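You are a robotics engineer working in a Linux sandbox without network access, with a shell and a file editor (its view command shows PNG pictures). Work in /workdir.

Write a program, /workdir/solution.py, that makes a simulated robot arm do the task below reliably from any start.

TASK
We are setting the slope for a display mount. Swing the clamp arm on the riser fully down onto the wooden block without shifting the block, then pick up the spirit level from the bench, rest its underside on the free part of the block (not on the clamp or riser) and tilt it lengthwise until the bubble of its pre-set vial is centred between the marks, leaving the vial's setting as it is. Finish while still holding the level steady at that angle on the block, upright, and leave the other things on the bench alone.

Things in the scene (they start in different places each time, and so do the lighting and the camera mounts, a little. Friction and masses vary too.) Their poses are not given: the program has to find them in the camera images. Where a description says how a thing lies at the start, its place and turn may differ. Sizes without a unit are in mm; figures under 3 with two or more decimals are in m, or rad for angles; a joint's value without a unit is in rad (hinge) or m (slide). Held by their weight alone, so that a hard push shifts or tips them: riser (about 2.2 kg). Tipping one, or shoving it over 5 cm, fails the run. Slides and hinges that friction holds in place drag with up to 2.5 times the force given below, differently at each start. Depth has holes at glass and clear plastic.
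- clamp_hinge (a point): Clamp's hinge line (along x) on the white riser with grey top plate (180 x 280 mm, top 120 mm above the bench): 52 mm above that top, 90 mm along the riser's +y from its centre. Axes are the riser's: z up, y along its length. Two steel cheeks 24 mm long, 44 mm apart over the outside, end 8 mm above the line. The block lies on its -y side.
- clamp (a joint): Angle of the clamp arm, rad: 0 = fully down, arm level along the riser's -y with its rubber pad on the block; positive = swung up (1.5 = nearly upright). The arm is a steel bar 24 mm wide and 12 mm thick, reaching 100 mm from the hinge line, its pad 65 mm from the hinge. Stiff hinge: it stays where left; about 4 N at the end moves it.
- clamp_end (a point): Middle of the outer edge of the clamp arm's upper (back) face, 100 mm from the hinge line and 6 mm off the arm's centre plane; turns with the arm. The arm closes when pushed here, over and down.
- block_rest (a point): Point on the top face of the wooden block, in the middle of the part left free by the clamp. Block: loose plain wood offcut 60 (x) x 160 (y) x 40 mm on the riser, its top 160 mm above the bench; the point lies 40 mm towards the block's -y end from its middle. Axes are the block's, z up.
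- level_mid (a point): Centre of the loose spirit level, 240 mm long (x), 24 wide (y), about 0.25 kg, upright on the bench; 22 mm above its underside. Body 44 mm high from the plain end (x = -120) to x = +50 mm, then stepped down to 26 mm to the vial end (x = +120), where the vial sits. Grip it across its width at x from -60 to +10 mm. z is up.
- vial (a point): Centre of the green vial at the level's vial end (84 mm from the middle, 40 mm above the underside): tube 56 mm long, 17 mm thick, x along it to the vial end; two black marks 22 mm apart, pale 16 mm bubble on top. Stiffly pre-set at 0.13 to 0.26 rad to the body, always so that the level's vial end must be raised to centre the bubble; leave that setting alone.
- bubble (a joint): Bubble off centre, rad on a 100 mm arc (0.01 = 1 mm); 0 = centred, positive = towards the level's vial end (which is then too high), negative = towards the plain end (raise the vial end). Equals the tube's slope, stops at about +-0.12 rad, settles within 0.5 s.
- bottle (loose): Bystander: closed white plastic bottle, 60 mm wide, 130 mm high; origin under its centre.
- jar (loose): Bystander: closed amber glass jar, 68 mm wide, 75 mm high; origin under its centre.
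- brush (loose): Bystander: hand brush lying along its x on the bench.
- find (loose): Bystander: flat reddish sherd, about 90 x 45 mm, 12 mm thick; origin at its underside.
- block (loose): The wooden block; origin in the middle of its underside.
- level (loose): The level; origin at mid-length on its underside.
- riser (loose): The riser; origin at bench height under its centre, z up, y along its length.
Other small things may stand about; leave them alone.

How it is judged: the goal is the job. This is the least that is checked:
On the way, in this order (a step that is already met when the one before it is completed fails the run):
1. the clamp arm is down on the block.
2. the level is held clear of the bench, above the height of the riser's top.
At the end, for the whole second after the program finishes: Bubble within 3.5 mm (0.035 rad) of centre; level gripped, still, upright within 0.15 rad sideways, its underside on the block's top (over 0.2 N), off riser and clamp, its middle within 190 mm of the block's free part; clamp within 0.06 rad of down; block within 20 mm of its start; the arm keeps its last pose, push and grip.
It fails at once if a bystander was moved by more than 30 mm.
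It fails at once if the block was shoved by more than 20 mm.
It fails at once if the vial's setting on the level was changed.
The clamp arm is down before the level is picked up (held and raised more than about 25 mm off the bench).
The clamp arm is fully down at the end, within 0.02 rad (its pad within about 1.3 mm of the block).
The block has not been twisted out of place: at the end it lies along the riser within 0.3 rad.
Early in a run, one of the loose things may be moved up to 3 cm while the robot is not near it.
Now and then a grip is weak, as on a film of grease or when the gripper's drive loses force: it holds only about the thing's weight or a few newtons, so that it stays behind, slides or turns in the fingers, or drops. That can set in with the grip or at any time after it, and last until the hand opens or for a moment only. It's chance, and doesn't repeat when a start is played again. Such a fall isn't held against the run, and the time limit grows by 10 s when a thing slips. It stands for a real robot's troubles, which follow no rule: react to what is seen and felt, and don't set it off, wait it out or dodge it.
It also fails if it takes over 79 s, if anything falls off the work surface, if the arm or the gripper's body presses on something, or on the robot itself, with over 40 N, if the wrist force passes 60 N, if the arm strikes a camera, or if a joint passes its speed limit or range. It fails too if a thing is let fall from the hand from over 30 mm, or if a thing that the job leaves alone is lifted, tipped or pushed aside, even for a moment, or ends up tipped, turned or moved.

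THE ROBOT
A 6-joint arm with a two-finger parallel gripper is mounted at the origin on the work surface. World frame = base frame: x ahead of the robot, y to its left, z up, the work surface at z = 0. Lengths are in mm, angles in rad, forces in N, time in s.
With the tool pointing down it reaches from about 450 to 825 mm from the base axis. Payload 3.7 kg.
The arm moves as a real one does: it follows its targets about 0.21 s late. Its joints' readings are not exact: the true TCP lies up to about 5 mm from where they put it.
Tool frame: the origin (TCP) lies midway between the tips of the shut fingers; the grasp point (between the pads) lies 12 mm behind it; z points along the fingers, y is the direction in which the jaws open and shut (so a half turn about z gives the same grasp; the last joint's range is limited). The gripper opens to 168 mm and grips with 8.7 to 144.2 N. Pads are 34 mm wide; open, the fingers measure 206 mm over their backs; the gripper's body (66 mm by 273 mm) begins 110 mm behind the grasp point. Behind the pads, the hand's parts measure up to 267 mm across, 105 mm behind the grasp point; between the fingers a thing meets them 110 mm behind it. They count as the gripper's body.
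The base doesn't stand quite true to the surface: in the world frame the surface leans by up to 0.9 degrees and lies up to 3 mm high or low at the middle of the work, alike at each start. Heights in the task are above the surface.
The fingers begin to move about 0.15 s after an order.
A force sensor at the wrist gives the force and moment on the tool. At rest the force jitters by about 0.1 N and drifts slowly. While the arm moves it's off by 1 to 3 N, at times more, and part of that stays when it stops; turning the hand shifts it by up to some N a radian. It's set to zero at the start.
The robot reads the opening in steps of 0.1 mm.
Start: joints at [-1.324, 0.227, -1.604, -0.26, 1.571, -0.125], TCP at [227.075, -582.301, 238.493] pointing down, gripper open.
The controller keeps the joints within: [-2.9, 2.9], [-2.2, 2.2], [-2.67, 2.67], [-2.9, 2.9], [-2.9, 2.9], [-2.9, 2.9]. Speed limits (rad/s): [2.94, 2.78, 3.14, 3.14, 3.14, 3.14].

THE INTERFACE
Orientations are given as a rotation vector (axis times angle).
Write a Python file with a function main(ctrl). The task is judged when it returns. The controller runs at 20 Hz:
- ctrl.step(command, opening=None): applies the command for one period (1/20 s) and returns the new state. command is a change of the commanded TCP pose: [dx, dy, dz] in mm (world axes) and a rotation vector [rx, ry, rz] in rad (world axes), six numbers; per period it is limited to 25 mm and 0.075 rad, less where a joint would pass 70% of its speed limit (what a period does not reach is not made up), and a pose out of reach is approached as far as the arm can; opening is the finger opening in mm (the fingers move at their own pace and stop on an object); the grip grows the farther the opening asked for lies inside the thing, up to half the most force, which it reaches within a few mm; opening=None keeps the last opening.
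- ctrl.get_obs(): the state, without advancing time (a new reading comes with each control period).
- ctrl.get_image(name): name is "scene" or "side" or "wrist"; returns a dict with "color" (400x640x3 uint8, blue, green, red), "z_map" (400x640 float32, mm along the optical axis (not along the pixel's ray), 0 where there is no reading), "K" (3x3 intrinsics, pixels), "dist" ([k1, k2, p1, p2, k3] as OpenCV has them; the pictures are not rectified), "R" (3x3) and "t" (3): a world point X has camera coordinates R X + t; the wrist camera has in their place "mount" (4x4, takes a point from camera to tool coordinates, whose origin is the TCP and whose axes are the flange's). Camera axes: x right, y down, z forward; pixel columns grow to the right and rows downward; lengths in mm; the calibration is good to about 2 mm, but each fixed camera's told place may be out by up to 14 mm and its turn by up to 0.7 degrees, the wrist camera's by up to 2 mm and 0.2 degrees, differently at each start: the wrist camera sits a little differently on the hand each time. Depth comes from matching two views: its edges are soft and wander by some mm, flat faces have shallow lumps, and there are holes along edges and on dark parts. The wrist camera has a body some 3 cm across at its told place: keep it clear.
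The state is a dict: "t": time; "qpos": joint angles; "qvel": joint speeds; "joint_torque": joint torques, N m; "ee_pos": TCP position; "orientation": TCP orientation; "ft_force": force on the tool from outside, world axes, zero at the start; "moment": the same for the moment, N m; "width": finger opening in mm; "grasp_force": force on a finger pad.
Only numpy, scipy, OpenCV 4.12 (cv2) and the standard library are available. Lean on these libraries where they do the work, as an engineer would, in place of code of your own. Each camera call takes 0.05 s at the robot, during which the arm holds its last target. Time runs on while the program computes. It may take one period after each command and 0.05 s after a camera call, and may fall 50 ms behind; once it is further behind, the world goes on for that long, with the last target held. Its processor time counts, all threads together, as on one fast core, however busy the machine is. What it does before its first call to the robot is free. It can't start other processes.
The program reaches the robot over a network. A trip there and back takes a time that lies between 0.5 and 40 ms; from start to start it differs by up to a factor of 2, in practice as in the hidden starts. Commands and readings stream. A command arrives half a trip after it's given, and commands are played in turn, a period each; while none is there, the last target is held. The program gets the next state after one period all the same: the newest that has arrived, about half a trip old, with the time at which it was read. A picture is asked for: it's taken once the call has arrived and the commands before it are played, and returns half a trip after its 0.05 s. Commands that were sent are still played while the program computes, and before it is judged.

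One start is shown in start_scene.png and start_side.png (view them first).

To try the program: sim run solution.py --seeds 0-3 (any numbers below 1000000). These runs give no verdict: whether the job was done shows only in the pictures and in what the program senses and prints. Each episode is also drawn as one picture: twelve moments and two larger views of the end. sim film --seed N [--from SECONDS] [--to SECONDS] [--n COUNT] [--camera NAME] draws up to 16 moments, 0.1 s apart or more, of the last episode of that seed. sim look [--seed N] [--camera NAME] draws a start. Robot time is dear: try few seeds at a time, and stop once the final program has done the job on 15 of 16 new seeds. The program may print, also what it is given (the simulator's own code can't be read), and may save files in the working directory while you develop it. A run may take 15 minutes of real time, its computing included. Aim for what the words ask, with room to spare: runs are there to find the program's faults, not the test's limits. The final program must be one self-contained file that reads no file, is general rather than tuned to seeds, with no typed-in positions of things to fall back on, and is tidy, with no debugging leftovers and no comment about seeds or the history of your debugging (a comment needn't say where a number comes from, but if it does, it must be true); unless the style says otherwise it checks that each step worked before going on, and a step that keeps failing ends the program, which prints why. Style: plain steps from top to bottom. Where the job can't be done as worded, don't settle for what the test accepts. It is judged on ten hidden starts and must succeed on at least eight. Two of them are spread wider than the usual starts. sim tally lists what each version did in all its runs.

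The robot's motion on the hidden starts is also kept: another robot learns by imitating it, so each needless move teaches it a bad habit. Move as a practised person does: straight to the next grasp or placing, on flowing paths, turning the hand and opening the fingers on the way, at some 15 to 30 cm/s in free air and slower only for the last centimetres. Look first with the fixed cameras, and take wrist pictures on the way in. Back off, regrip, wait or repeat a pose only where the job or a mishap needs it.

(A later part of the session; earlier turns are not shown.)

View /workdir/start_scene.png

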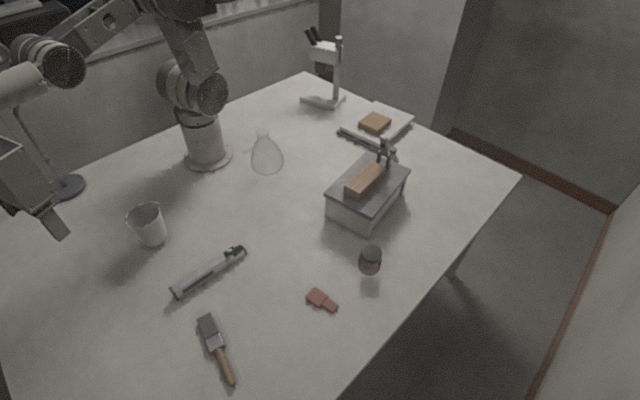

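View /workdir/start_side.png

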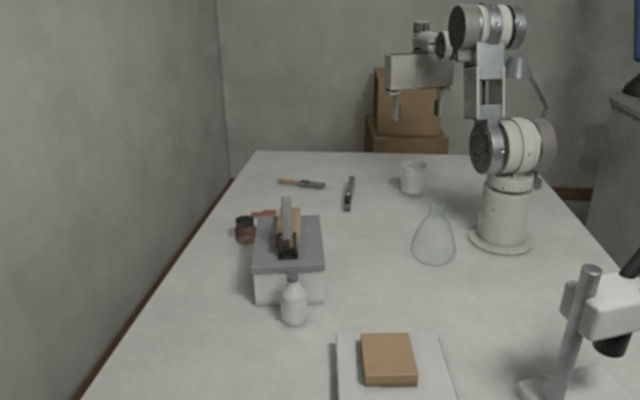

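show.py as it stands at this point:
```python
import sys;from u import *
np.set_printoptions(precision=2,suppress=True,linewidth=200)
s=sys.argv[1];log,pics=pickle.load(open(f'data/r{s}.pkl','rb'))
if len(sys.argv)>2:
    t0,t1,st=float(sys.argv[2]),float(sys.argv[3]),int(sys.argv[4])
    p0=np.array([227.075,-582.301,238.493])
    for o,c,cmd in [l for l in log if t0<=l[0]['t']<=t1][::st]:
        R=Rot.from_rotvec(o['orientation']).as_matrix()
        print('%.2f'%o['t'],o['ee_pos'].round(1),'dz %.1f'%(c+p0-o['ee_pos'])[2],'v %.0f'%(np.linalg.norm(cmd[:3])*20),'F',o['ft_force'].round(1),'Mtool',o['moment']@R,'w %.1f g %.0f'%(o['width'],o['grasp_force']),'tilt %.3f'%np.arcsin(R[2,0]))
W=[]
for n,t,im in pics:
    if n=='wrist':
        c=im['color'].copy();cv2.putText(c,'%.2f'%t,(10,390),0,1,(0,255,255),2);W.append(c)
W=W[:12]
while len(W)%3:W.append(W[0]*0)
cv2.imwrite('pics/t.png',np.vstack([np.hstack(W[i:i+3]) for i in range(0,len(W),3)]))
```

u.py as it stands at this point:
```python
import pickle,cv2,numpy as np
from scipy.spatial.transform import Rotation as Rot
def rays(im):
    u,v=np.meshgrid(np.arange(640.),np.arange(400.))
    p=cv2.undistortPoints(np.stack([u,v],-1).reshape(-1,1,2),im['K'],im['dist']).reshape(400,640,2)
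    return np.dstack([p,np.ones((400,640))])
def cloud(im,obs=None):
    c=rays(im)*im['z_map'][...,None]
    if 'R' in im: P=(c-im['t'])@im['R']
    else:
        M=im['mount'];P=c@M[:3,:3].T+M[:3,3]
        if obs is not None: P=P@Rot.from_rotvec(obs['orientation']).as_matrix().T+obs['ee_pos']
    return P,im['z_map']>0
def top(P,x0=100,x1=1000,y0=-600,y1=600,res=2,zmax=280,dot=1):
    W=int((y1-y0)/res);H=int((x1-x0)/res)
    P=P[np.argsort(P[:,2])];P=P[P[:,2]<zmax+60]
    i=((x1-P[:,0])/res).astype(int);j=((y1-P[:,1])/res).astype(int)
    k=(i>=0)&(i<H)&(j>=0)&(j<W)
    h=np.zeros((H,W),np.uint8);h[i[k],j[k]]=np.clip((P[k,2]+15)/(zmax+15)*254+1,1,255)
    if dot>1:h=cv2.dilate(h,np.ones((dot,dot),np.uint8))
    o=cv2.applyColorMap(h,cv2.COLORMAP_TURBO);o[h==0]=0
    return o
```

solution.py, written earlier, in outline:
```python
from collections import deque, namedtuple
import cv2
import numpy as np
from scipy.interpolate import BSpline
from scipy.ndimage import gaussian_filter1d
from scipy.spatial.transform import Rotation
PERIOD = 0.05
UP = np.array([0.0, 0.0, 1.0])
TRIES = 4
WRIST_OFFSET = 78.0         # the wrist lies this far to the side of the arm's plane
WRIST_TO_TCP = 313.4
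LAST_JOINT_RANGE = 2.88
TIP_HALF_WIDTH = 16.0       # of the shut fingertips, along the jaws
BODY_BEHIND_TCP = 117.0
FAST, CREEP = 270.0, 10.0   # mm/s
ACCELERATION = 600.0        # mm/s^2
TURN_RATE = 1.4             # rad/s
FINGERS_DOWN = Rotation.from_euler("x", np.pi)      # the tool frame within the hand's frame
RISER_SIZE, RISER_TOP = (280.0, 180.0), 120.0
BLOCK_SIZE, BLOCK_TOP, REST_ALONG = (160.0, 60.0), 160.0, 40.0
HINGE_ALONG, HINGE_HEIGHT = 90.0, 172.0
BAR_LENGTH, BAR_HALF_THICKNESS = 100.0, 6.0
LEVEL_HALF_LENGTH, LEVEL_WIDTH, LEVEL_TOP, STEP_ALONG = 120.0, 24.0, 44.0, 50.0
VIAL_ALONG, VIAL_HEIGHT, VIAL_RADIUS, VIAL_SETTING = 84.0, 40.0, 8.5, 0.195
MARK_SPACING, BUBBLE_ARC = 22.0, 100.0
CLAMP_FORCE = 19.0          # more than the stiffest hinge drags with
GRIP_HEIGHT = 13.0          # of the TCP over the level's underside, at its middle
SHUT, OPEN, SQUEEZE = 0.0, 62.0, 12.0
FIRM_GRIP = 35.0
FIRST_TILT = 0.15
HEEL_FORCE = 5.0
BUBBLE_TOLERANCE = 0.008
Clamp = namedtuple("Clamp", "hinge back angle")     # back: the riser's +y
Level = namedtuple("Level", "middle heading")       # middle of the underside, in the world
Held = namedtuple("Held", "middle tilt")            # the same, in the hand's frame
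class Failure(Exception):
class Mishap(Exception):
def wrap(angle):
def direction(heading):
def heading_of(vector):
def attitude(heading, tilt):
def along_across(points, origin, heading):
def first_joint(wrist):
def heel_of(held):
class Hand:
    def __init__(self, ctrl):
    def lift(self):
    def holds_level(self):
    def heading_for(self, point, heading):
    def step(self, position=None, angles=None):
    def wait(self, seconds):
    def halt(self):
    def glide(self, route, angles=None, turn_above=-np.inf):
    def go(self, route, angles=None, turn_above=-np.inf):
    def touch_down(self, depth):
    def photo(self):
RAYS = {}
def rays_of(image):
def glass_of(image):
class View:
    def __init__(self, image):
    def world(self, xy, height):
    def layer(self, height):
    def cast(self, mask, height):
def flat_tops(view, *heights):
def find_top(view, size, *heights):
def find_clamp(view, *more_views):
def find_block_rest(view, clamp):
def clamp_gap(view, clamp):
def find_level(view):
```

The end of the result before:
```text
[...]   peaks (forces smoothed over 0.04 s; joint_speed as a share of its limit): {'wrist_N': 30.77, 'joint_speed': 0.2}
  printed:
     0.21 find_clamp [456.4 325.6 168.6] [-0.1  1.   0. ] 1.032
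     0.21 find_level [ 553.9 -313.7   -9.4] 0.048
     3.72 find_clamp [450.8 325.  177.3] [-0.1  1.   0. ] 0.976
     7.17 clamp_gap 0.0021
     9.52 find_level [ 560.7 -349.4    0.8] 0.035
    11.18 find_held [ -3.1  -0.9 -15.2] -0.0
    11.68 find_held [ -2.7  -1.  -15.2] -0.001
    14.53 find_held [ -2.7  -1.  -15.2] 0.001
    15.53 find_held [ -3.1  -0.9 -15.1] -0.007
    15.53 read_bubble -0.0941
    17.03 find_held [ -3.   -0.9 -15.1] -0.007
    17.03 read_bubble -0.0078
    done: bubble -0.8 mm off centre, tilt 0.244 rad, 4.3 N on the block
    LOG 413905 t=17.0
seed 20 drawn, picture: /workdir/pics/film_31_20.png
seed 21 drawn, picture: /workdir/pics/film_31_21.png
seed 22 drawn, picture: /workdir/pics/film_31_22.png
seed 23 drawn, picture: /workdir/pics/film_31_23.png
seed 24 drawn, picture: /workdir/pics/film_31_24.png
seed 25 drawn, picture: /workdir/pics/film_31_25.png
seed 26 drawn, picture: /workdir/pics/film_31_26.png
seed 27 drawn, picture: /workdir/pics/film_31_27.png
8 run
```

```bash
cd /workdir; python3 show.py 20 10.8 12.6 1 | cut -c1-140; echo; python3 show.py 20 17.9 19 1| cut -c1-140; echo; python3 show.py 24 10.7 11.8 1| cut -c1-140; echo;  python3 show.py 24 17.8 25.4 2| cut -c1-140; python3 - <<'E'
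import pickle,cv2,numpy as np
from solution import *
from u import top
log,pics=pickle.load(open('data/r26.pkl','rb'))
im=pics[-1][2];v=View(im);l=find_level(v)
along,across=along_across(v.points,l.middle,l.heading);k=(np.abs(along) < 38) & (np.abs(across) < 142)&(v.points[:,2]>100)
print(np.c_[along[k],across[k],v.points[k,2]].round())
z=im['z_map'];o=cv2.applyColorMap(np.clip((z-150)/1.5,0,255).astype(np.uint8),cv2.COLORMAP_TURBO);o[z==0]=0
cv2.imwrite('pics/t.png',np.hstack([im['color'],o,pics[1][2]['color']]))
E
```

View /workdir/pics/t.png

```text
10.82 [ 569.5 -347.6   17.3] dz -1.2 v 0 F [-0.7 -1.4 -0. ] Mtool [-0.01  0.01  0.02] w 45.1 g 0 tilt 0.000
10.87 [ 569.8 -347.6   17.5] dz -1.3 v 0 F [-0.7 -1.4  0.3] Mtool [0.   0.   0.02] w 37.5 g 0 tilt 0.000
10.92 [ 570.  -347.6   17.5] dz -1.4 v 0 F [-0.7 -1.2  0.2] Mtool [-0.01  0.    0.03] w 29.8 g 0 tilt 0.000
10.97 [ 570.1 -347.6   17.5] dz -1.4 v 0 F [-0.1 -1.6  0.9] Mtool [-0.06  0.04 -0.05] w 23.8 g 72 tilt 0.001
11.07 [ 570.2 -347.6   17.5] dz 0.3 v 32 F [-2.7 -1.   7.5] Mtool [ 0.53 -0.4   0.03] w 23.8 g 72 tilt 0.001
11.12 [ 570.3 -347.7   17.5] dz 1.8 v 32 F [-2.7 -1.2  7.7] Mtool [ 0.5  -0.46  0.02] w 23.8 g 72 tilt 0.001
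11.17 [ 570.2 -347.6   17.5] dz 5.3 v 70 F [ 0.2 -1.6  3.6] Mtool [-0.22  0.12 -0.01] w 23.8 g 54 tilt 0.001
11.22 [ 569.9 -347.3   17.5] dz 10.5 v 104 F [-0.3 -1.7  0. ] Mtool [-0.15  0.07  0.02] w 23.9 g 10 tilt 0.000
11.27 [ 569.2 -346.7   17.9] dz 16.7 v 132 F [-0.7 -1.5 -1.7] Mtool [-0.08  0.02  0.02] w 23.9 g 6 tilt -0.001
11.32 [ 568.6 -346.2   19.6] dz 23.1 v 162 F [-0.7 -2.1 -1.6] Mtool [-0.1   0.01  0.02] w 23.9 g 6 tilt -0.001
11.37 [ 568.  -345.7   22.9] dz 29.4 v 192 F [-0.8 -1.3 -2.3] Mtool [-0.07 -0.    0.01] w 23.9 g 5 tilt -0.002
11.42 [ 567.9 -345.3   28.1] dz 35.2 v 222 F [-0.6 -2.5 -2.6] Mtool [-0.06 -0.01  0.02] w 23.9 g 5 tilt -0.002
11.47 [ 568.1 -345.2   35.2] dz 40.5 v 251 F [ 0.1 -1.7 -1.6] Mtool [0.1  0.01 0.02] w 23.9 g 5 tilt -0.002
11.57 [ 569.3 -344.5   55.3] dz 26.6 v 125 F [-0.5 -1.8  1.4] Mtool [ 0.05 -0.01  0.03] w 15.9 g 0 tilt -0.001
11.62 [ 570.3 -344.5   64.7] dz 20.3 v 63 F [-0.2 -1.8  2. ] Mtool [-0.03  0.02  0.02] w 13.3 g 0 tilt 0.001
11.68 [ 570.9 -344.1   72.2] dz 14.4 v 31 F [-0.3 -1.2  1.8] Mtool [-0.01  0.01  0.01] w 12.4 g 0 tilt 0.001
11.72 [ 571.  -343.5   77.8] dz 8.8 v 0 F [-0.2 -1.4  1.2] Mtool [0.01 0.02 0.02] w 12.1 g 0 tilt 0.002
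11.78 [ 570.9 -342.9   81.6] dz 5.0 v 0 F [-0.8 -0.6  1.5] Mtool [0.04 0.01 0.03] w 12.1 g 0 tilt 0.001
11.82 [ 570.7 -342.3   83.8] dz 2.7 v 0 F [-0.9 -0.1  1.2] Mtool [0.02 0.01 0.02] w 12.0 g 0 tilt 0.001
11.88 [ 570.4 -341.9   84.8] dz 1.8 v 0 F [-0.5 -0.6  0.7] Mtool [0.02 0.01 0.02] w 12.0 g 0 tilt 0.001
11.93 [ 570.  -341.5   84.9] dz 1.7 v 0 F [-0.9 -0.8  0.1] Mtool [0.01 0.01 0.03] w 12.0 g 0 tilt 0.000
11.97 [ 569.6 -341.2   84.7] dz 1.9 v 0 F [-0.8 -1.3  0.1] Mtool [ 0.01 -0.    0.02] w 12.0 g 0 tilt -0.000
12.03 [ 569.4 -341.    84.5] dz 2.1 v 0 F [-0.8 -1.3 -0.2] Mtool [0.02 0.   0.02] w 12.0 g 0 tilt -0.001
12.07 [ 569.3 -340.9   84.5] dz 2.0 v 0 F [-0.7 -1.3 -0.1] Mtool [0.02 0.01 0.02] w 15.3 g 0 tilt -0.001
12.12 [ 569.3 -340.9   84.8] dz 1.8 v 0 F [-0.4 -1.3 -0.2] Mtool [ 0.01 -0.    0.01] w 21.6 g 0 tilt -0.001
12.18 [ 569.4 -341.    85.1] dz 1.5 v 0 F [-0.6 -1.3 -0.2] Mtool [-0.    0.01  0.02] w 28.9 g 0 tilt -0.001
12.22 [ 569.5 -341.1   85.5] dz 1.1 v 0 F [-0.7 -1.3 -0.1] Mtool [ 0.02 -0.    0.01] w 36.5 g 0 tilt -0.001
12.28 [ 569.6 -341.2   85.8] dz 1.6 v 17 F [-0.8 -1.5  0.1] Mtool [0.01 0.01 0.04] w 44.2 g 0 tilt -0.000
12.32 [ 569.7 -341.2   86.1] dz 3.4 v 41 F [-0.8 -1.5  0. ] Mtool [ 0.01 -0.01  0.02] w 52.0 g 0 tilt -0.000
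12.38 [ 569.6 -341.1   86.3] dz 6.8 v 73 F [-0.6 -1.4 -0.2] Mtool [-0.01  0.01  0.02] w 58.4 g 0 tilt -0.000
12.43 [ 569.5 -341.    86.9] dz 11.0 v 94 F [-0.6 -1.3 -0.8] Mtool [-0.    0.01  0.01] w 60.7 g 0 tilt -0.001
12.47 [ 569.3 -340.8   88.2] dz 14.4 v 95 F [-0.8 -1.  -1.8] Mtool [0.01 0.   0.03] w 61.6 g 0 tilt -0.001
12.53 [ 569.3 -340.8   90.5] dz 16.8 v 94 F [-1.1 -1.3 -2. ] Mtool [ 0.02 -0.    0.02] w 61.9 g 0 tilt -0.001
12.57 [ 569.4 -340.8   94.1] dz 17.9 v 93 F [-1.1 -1.2 -1.3] Mtool [0.02 0.01 0.02] w 61.9 g 0 tilt -0.001

17.93 [ 568.6 -344.5   17.2] dz -1.0 v 0 F [-0.4 -1.3 -0. ] Mtool [-0.01  0.01  0.02] w 45.1 g 0 tilt 0.000
17.98 [ 568.8 -344.6   17.4] dz -1.2 v 0 F [-0.5 -1.2  0.3] Mtool [0.   0.01 0.02] w 37.5 g 0 tilt 0.000
18.02 [ 568.9 -344.7   17.4] dz -1.2 v 0 F [-0.6 -1.4  0.1] Mtool [-0.    0.01  0.02] w 29.8 g 0 tilt 0.001
18.07 [ 568.9 -344.7   17.4] dz -1.2 v 0 F [ 0.3 -1.8 -0.2] Mtool [-0.08  0.05  0.06] w 23.8 g 72 tilt 0.001
18.18 [ 569.1 -344.8   17.4] dz 0.4 v 32 F [-2.3 -0.2  7.1] Mtool [ 0.63 -0.23  0.02] w 23.8 g 72 tilt 0.001
18.23 [ 569.1 -344.8   17.4] dz 1.9 v 32 F [-2.4 -0.2  7.3] Mtool [ 0.62 -0.23  0.01] w 23.8 g 72 tilt 0.001
18.28 [ 569.  -344.8   17.4] dz 5.4 v 69 F [ 0.3 -1.3  2.4] Mtool [-0.11  0.21  0.05] w 23.9 g 31 tilt 0.001
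18.33 [ 568.7 -344.5   17.4] dz 10.6 v 103 F [ 0.3 -1.7 -0.6] Mtool [-0.13  0.07  0.02] w 23.9 g 15 tilt 0.000
18.38 [ 567.9 -343.9   17.8] dz 16.8 v 132 F [-0.6 -1.3 -2.5] Mtool [-0.04  0.03  0.03] w 23.9 g 14 tilt -0.001
18.43 [ 567.3 -343.4   19.5] dz 23.1 v 161 F [-0.9 -1.4 -2.8] Mtool [-0.05  0.01  0.02] w 23.9 g 14 tilt -0.001
18.48 [ 566.7 -343.    22.8] dz 29.4 v 191 F [-1.3 -1.6 -2.8] Mtool [-0.02  0.01  0.02] w 23.9 g 14 tilt -0.002
18.53 [ 566.5 -342.8   28. ] dz 35.1 v 220 F [-0.6 -0.8 -2.3] Mtool [-0.01 -0.01  0.02] w 23.9 g 14 tilt -0.002
18.58 [ 566.6 -342.9   35.1] dz 40.4 v 249 F [-0.8 -0.3 -2.7] Mtool [ 0.06 -0.03  0.02] w 23.9 g 14 tilt -0.002
18.68 [ 567.4 -342.8   53.4] dz 28.2 v 125 F [-1.9 -1.5 -0.8] Mtool [ 0.04 -0.03  0.01] w 16.4 g 0 tilt -0.001
18.73 [ 568.5 -342.8   63.1] dz 21.6 v 62 F [-1.2 -1.6  0.8] Mtool [-0.02  0.02  0.03] w 13.6 g 0 tilt 0.001
18.78 [ 569.2 -342.5   71.2] dz 15.1 v 31 F [-0.5 -1.3  1.6] Mtool [-0.01  0.01  0.02] w 12.6 g 0 tilt 0.001
18.83 [ 569.4 -341.9   77.2] dz 9.0 v 0 F [-0.5 -0.8  2.1] Mtool [0.02 0.01 0.02] w 12.1 g 0 tilt 0.002
18.88 [ 569.5 -341.2   81.4] dz 4.9 v 0 F [-0.6 -1.   1.2] Mtool [0.02 0.02 0.02] w 12.1 g 0 tilt 0.002
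18.93 [ 569.4 -340.6   83.8] dz 2.5 v 0 F [-0.1 -1.   1. ] Mtool [0.02 0.01 0.02] w 12.0 g 0 tilt 0.001
18.98 [ 569.1 -339.9   84.7] dz 1.6 v 0 F [-0.1 -1.1  0.8] Mtool [0.02 0.02 0.02] w 12.0 g 0 tilt 0.001

10.74 [ 456.4 -336.8   14.7] dz -1.2 v 0 F [0.4 0.4 0.1] Mtool [ 0.01 -0.01 -0.01] w 37.5 g 0 tilt -0.000
10.79 [ 456.5 -336.8   14.7] dz -1.3 v 0 F [0.4 0.2 0. ] Mtool [-0.01 -0.01 -0.  ] w 29.8 g 0 tilt -0.000
10.84 [ 456.7 -336.8   14.7] dz -1.2 v 0 F [ 1.  -1.1  0.5] Mtool [0.23 0.09 0.31] w 23.8 g 72 tilt -0.000
10.94 [ 456.9 -336.8   14.6] dz 0.4 v 32 F [-1.8  0.9  8.5] Mtool [-0.63  0.47 -0.01] w 23.8 g 72 tilt -0.000
10.99 [ 456.9 -336.8   14.6] dz 2.0 v 32 F [-2.1  0.7  8.6] Mtool [-0.57  0.54 -0.01] w 23.8 g 72 tilt -0.000
11.04 [ 456.9 -336.8   14.6] dz 5.5 v 70 F [0.8 0.2 2.4] Mtool [ 0.09 -0.   -0.02] w 23.8 g 54 tilt -0.000
11.09 [ 456.4 -336.3   14.6] dz 10.7 v 105 F [ 0.7  0.3 -1. ] Mtool [ 0.12 -0.04 -0.01] w 23.9 g 13 tilt -0.000
11.14 [ 455.7 -335.6   15.1] dz 16.8 v 133 F [ 0.5  0.1 -1.9] Mtool [ 0.06 -0.02 -0.  ] w 23.9 g 10 tilt 0.001
11.19 [ 455.1 -335.    16.9] dz 23.2 v 162 F [ 0.7 -0.  -2.2] Mtool [ 0.08 -0.01  0.  ] w 23.9 g 9 tilt 0.001
11.24 [ 454.7 -334.5   20.3] dz 29.4 v 193 F [-0.4  0.5 -3.3] Mtool [ 0.04 -0.   -0.01] w 23.9 g 9 tilt 0.001
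11.29 [ 454.7 -334.3   25.6] dz 35.2 v 222 F [-0.  -0.  -2.7] Mtool [-0.05  0.01  0.01] w 23.9 g 9 tilt 0.001
11.34 [ 454.9 -334.3   32.6] dz 40.8 v 252 F [-0.3  0.  -2.8] Mtool [-0.06  0.    0.02] w 23.9 g 9 tilt 0.001
11.44 [ 455.8 -334.1   50.5] dz 29.1 v 126 F [-1.1  1.3 -1.5] Mtool [-0.07  0.   -0.  ] w 18.4 g 0 tilt 0.001
11.49 [ 457.  -334.6   60.2] dz 22.5 v 63 F [-0.6  0.2  2.2] Mtool [ 0.03 -0.02 -0.01] w 14.3 g 0 tilt -0.000
11.54 [ 457.7 -334.8   68.4] dz 15.9 v 31 F [ 0.6 -0.5  1.9] Mtool [ 0.01 -0.02 -0.  ] w 12.8 g 0 tilt -0.001
11.59 [ 458.1 -334.6   74.6] dz 9.7 v 0 F [0.5 0.7 1.9] Mtool [-0.02 -0.02 -0.01] w 12.3 g 0 tilt -0.001
11.64 [ 458.1 -334.2   79.1] dz 5.2 v 0 F [0.2 0.2 1.6] Mtool [-0.04 -0.01 -0.02] w 12.1 g 0 tilt -0.001
11.69 [ 458.1 -333.9   81.9] dz 2.4 v 0 F [0.5 0.2 1.7] Mtool [-0.03 -0.01 -0.  ] w 12.0 g 0 tilt -0.001
11.74 [ 457.8 -333.5   83. ] dz 1.3 v 0 F [0.3 0.3 1. ] Mtool [-0.02 -0.01 -0.01] w 12.0 g 0 tilt -0.001
11.79 [ 457.3 -333.    83.1] dz 1.2 v 0 F [ 0.4 -0.2 -0. ] Mtool [-0.03 -0.01 -0.  ] w 12.0 g 0 tilt -0.000

17.80 [ 457.3 -334.9   16.1] dz -1.0 v 0 F [ 0.5  0.5 -0.2] Mtool [-0.01 -0.01 -0.01] w 45.1 g 0 tilt -0.000
17.90 [ 457.6 -335.2   16.4] dz -1.2 v 0 F [0.4 0.2 0.1] Mtool [-0.   -0.01 -0.  ] w 29.8 g 0 tilt -0.000
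18.06 [ 457.8 -335.3   16.3] dz 0.4 v 32 F [-1.6  1.8  8.3] Mtool [-0.76  0.2  -0.01] w 23.8 g 72 tilt -0.001
18.16 [ 457.8 -335.2   16.3] dz 5.5 v 70 F [ 1.2 -0.4  2.1] Mtool [ 0.27 -0.07 -0.  ] w 23.8 g 44 tilt -0.001
18.26 [ 456.6 -334.1   16.7] dz 16.9 v 133 F [ 0.5  0.4 -4.3] Mtool [-0.01 -0.   -0.01] w 23.9 g 34 tilt 0.000
18.36 [ 455.4 -332.9   21.8] dz 29.6 v 192 F [-0.7  1.3 -5.4] Mtool [-0.06  0.02  0.  ] w 23.9 g 34 tilt 0.001
18.46 [ 455.6 -332.7   34. ] dz 41.0 v 251 F [ 0.1  0.5 -4.1] Mtool [ 0.03  0.01 -0.  ] w 23.9 g 34 tilt 0.001
18.61 [ 457.6 -333.    61.6] dz 22.8 v 63 F [ 0.5  1.1 -1.5] Mtool [ 0.03 -0.   -0.01] w 23.9 g 34 tilt -0.000
18.71 [ 458.7 -333.    75.9] dz 10.0 v 0 F [ 0.8  0.7 -1.2] Mtool [-0.01 -0.01 -0.01] w 23.9 g 34 tilt -0.001
18.81 [ 458.7 -332.3   83.2] dz 2.7 v 0 F [ 0.3  0.8 -0.7] Mtool [-0.03 -0.   -0.  ] w 23.9 g 34 tilt -0.001
18.97 [ 457.6 -331.    84.2] dz 1.0 v 15 F [ 0.4  0.7 -2.7] Mtool [-0.04  0.01  0.  ] w 23.9 g 34 tilt 0.000
19.07 [ 457.3 -330.8   84. ] dz -4.6 v 74 F [ 0.3  0.4 -2.2] Mtool [-0.   -0.   -0.01] w 23.9 g 34 tilt 0.000
19.17 [ 458.3 -331.7   83.8] dz -13.4 v 89 F [ 0.5  0.1 -0.8] Mtool [ 0.01 -0.01 -0.01] w 23.9 g 34 tilt -0.000
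19.27 [ 458.9 -332.3   79. ] dz -17.1 v 82 F [ 1.4  0.1 -1.7] Mtool [ 0.02 -0.02  0.  ] w 23.9 g 34 tilt -0.001
19.37 [ 457.8 -331.6   69.9] dz -15.6 v 76 F [ 0.4  1.3 -3. ] Mtool [-0.04 -0.01 -0.01] w 23.9 g 34 tilt -0.000
19.47 [ 456.8 -331.6   61. ] dz -13.8 v 70 F [ 0.2  0.8 -2.7] Mtool [-0.03  0.03 -0.01] w 23.9 g 34 tilt 0.000
19.57 [ 456.5 -332.    53.5] dz -13.0 v 65 F [ 0.7  1.6 -2.9] Mtool [-0.02 -0.   -0.  ] w 23.9 g 34 tilt -0.000
19.67 [ 456.4 -332.5   46.9] dz -12.5 v 60 F [ 1.2  1.  -2.5] Mtool [-0.02  0.   -0.  ] w 23.9 g 34 tilt -0.001
19.77 [ 456.3 -332.9   40.6] dz -11.9 v 56 F [ 0.4 -0.2 -2.4] Mtool [-0.03  0.   -0.01] w 23.9 g 34 tilt -0.002
19.87 [ 456.1 -333.1   34.6] dz -11.0 v 49 F [-0.4  0.8 -2.2] Mtool [-0.02  0.01 -0.01] w 23.9 g 34 tilt -0.002
19.97 [ 455.9 -333.3   29. ] dz -7.1 v 10 F [ 0.3  0.2 -2.4] Mtool [-0.01  0.    0.01] w 23.9 g 34 tilt -0.003
20.07 [ 455.4 -333.2   24.4] dz -3.6 v 10 F [ 0.7  0.2 -3.3] Mtool [-0.03  0.02 -0.01] w 23.9 g 34 tilt -0.003
20.17 [ 455.5 -333.3   22.3] dz -2.4 v 10 F [ 0.2  0.3 -2.9] Mtool [-0.02  0.01 -0.01] w 23.9 g 34 tilt -0.003
20.27 [ 455.8 -333.6   21.5] dz -2.6 v 10 F [ 0.3  0.4 -2.2] Mtool [-0.    0.01  0.  ] w 23.9 g 34 tilt -0.003
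20.37 [ 456.  -333.7   20.6] dz -2.7 v 10 F [ 0.3  0.3 -2.3] Mtool [-0.02  0.01 -0.01] w 23.9 g 34 tilt -0.003
20.47 [ 455.9 -333.7   19.4] dz -2.5 v 10 F [ 0.2  0.3 -2.6] Mtool [-0.02  0.02 -0.01] w 23.9 g 34 tilt -0.003
20.57 [ 455.8 -333.6   18.2] dz -2.3 v 10 F [ 0.3  0.6 -2.7] Mtool [-0.02  0.01 -0.  ] w 23.9 g 34 tilt -0.003
20.67 [ 455.7 -333.5   17. ] dz -2.1 v 10 F [ 0.4  0.4 -2.4] Mtool [-0.02  0.   -0.01] w 23.9 g 34 tilt -0.003
20.77 [ 455.9 -333.7   16.2] dz -2.3 v 10 F [-0.4  1.2  3.4] Mtool [-0.45  0.07 -0.01] w 23.9 g 34 tilt -0.003
20.87 [ 456.  -333.8   15.5] dz -0.4 v 0 F [0.3 0.4 3.1] Mtool [-0.1  -0.01 -0.01] w 23.9 g 34 tilt -0.003
20.97 [ 456.  -333.8   15.2] dz -0.1 v 0 F [ 1.4 -0.2  3.2] Mtool [ 0.22 -0.16 -0.02] w 23.9 g 34 tilt -0.003
21.07 [ 455.9 -333.7   15.1] dz 0.0 v 0 F [0.4 0.4 0.3] Mtool [-0.01 -0.   -0.01] w 33.6 g 0 tilt -0.003
21.17 [ 455.8 -333.6   15. ] dz 0.1 v 0 F [ 0.3  0.4 -0. ] Mtool [-0.01  0.   -0.  ] w 45.6 g 0 tilt -0.003
21.27 [ 455.7 -333.5   14.9] dz 0.2 v 0 F [ 0.2  0.4 -0.3] Mtool [-0.02  0.   -0.  ] w 47.7 g 0 tilt -0.003
21.42 [ 455.6 -333.4   14.8] dz 0.2 v 9 F [ 0.2  0.4 -0.1] Mtool [-0.01  0.01 -0.01] w 48.0 g 0 tilt -0.003
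21.52 [ 455.5 -333.3   14.7] dz 0.0 v 19 F [0.4 0.2 0.1] Mtool [-0.01  0.01 -0.01] w 48.0 g 0 tilt -0.003
21.62 [ 456.  -333.9   14.9] dz -0.4 v 0 F [ 0.2  0.4 -0.2] Mtool [-0.04  0.   -0.01] w 48.0 g 0 tilt -0.003
21.72 [ 457.  -335.2   14.9] dz -0.4 v 0 F [0.3 0.1 0.1] Mtool [ 0.02  0.   -0.01] w 48.0 g 0 tilt -0.002
21.82 [ 457.3 -335.2   14.4] dz 0.0 v 0 F [ 0.3  0.6 -0.3] Mtool [-0.01 -0.02 -0.01] w 38.4 g 0 tilt -0.001
21.92 [ 457.4 -335.2   14.3] dz 0.2 v 0 F [0.  0.5 2.1] Mtool [0.31 0.02 0.01] w 23.8 g 48 tilt -0.000
22.07 [ 457.5 -335.1   14.3] dz 3.3 v 32 F [ 0.5  0.  -0.5] Mtool [ 0.07 -0.02 -0.  ] w 23.8 g 72 tilt -0.000
22.17 [ 457.1 -334.7   14.5] dz 11.9 v 104 F [ 0.4  0.7 -3.4] Mtool [ 0.01 -0.   -0.01] w 23.8 g 72 tilt 0.000
22.27 [ 456.4 -334.    17.7] dz 23.4 v 162 F [-0.2  0.6 -4.2] Mtool [-0.03  0.01 -0.01] w 23.8 g 72 tilt 0.001
22.37 [ 456.6 -334.    27.2] dz 34.5 v 221 F [-0.   0.2 -4.3] Mtool [ 0.    0.01 -0.01] w 23.8 g 72 tilt 0.001
22.52 [ 457.8 -333.9   53.6] dz 33.9 v 268 F [ 0.1  0.5 -3.1] Mtool [-0.08  0.02 -0.01] w 23.8 g 72 tilt 0.001
22.62 [ 458.9 -333.5   71.3] dz 42.6 v 268 F [ 1.4  0.4 -2.5] Mtool [ 0.08  0.01 -0.01] w 23.8 g 72 tilt -0.000
22.73 [ 458.4 -330.4   89.6] dz 50.4 v 268 F [ 0.6  0.9 -4.9] Mtool [-0.03  0.05 -0.  ] w 23.8 g 72 tilt 0.001
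22.82 [ 459.6 -326.7  113.8] dz 51.6 v 268 F [-0.5 -0.  -4.2] Mtool [ 0.04  0.05 -0.02] w 23.8 g 72 tilt 0.000
22.93 [ 461.3 -321.3  140.1] dz 49.5 v 266 F [ 0.2 -1.5 -2.4] Mtool [0.04 0.06 0.01] w 23.8 g 72 tilt 0.000
23.02 [ 463.  -313.1  165.5] dz 43.9 v 243 F [ 0.2  0.8 -1.4] Mtool [ 0.04  0.08 -0.01] w 23.8 g 72 tilt 0.001
23.12 [ 465.2 -302.1  188.8] dz 35.9 v 247 F [ 0.8 -0.3 -0.7] Mtool [ 0.06  0.09 -0.01] w 23.8 g 72 tilt 0.005
23.23 [ 467.9 -287.4  208.4] dz 27.2 v 258 F [ 0.7 -0.2 -0.9] Mtool [ 0.07  0.08 -0.01] w 23.8 g 72 tilt 0.012
23.32 [ 471.5 -268.5  223.7] dz 18.0 v 252 F [-0.9 -1.3 -1.4] Mtool [ 0.06  0.02 -0.  ] w 23.8 g 72 tilt 0.022
23.43 [ 475.7 -246.3  234.6] dz 9.6 v 244 F [ 0.5 -0.7 -2.1] Mtool [ 0.01 -0.09 -0.01] w 23.8 g 72 tilt 0.033
23.52 [ 480.2 -222.6  241.2] dz 3.0 v 236 F [-0.8  0.8 -2.6] Mtool [-0.03 -0.15 -0.01] w 23.8 g 72 tilt 0.045
23.62 [ 484.5 -198.8  244.2] dz -1.6 v 227 F [ 0.8 -0.8 -1.7] Mtool [-0.05 -0.22  0.01] w 23.8 g 72 tilt 0.058
23.73 [ 488.7 -175.5  244.5] dz -4.9 v 216 F [ 0.8  1.7 -2.6] Mtool [-0.05 -0.26  0.  ] w 23.8 g 72 tilt 0.070
23.82 [ 492.8 -153.   243.3] dz -8.5 v 201 F [ 0.6  1.4 -2.8] Mtool [-0.08 -0.32 -0.02] w 23.8 g 72 tilt 0.083
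23.93 [ 496.9 -131.9  240.9] dz -13.1 v 181 F [ 1.5  1.1 -1.3] Mtool [-0.07 -0.36 -0.  ] w 23.8 g 72 tilt 0.095
24.02 [ 500.5 -112.7  236.2] dz -18.2 v 154 F [ 0.6  1.2 -1.9] Mtool [-0.05 -0.46 -0.  ] w 23.8 g 72 tilt 0.107
24.12 [503.6 -96.3 229.4] dz -22.3 v 113 F [-0.4  1.3 -2.3] Mtool [-0.13 -0.52  0.  ] w 23.8 g 72 tilt 0.120
24.23 [506.1 -84.5 220.1] dz -19.7 v 54 F [ 0.8  1.5 -3.2] Mtool [-0.17 -0.64 -0.01] w 23.8 g 72 tilt 0.130
24.38 [506.  -76.9 205.1] dz -6.5 v 10 F [ 1.1  0.9 -4. ] Mtool [-0.11 -0.59 -0.  ] w 23.8 g 72 tilt 0.146
24.48 [506.  -76.1 200.8] dz -3.2 v 10 F [ 0.6  0.4 -3.3] Mtool [-0.04 -0.54 -0.01] w 23.8 g 72 tilt 0.149
24.57 [506.6 -76.  199.6] dz -3.1 v 10 F [ 0.5  0.5 -2.7] Mtool [-0.01 -0.53  0.01] w 23.8 g 72 tilt 0.149
24.68 [506.8 -75.8 198.7] dz -3.1 v 10 F [ 0.3  0.3 -2.4] Mtool [-0.02 -0.52 -0.  ] w 23.8 g 72 tilt 0.149
24.77 [506.8 -75.4 197.4] dz -2.8 v 10 F [ 0.2  0.4 -2.3] Mtool [-0.03 -0.52 -0.02] w 23.8 g 72 tilt 0.149
24.88 [506.7 -75.1 196. ] dz -2.4 v 10 F [-0.1  0.5 -2.6] Mtool [-0.07 -0.49 -0.02] w 23.8 g 41 tilt 0.149
24.98 [506.7 -74.9 194.8] dz -2.2 v 10 F [ 0.   0.4 -1.6] Mtool [-0.04 -0.55 -0.  ] w 23.8 g 72 tilt 0.150
25.07 [507.2 -74.9 194.3] dz -1.0 v 24 F [-0.7 -0.1  3.5] Mtool [-0.2  -0.58 -0.07] w 23.8 g 72 tilt 0.149
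25.23 [507.4 -74.9 194. ] dz -1.1 v 7 F [-2.  -0.5  6.2] Mtool [-0.2  -0.47 -0.06] w 23.8 g 72 tilt 0.148
25.33 [507.5 -75.  193.7] dz -1.8 v 10 F [-1.7 -0.6  7.6] Mtool [-0.21 -0.55 -0.08] w 23.8 g 72 tilt 0.148
[[ 38. 142. 120.]
 [ 38. 141. 119.]
 [ 38. 135. 119.]
 ...
 [-37. 115. 120.]
 [-37. 114. 120.]
 [-38. 112. 119.]]
```

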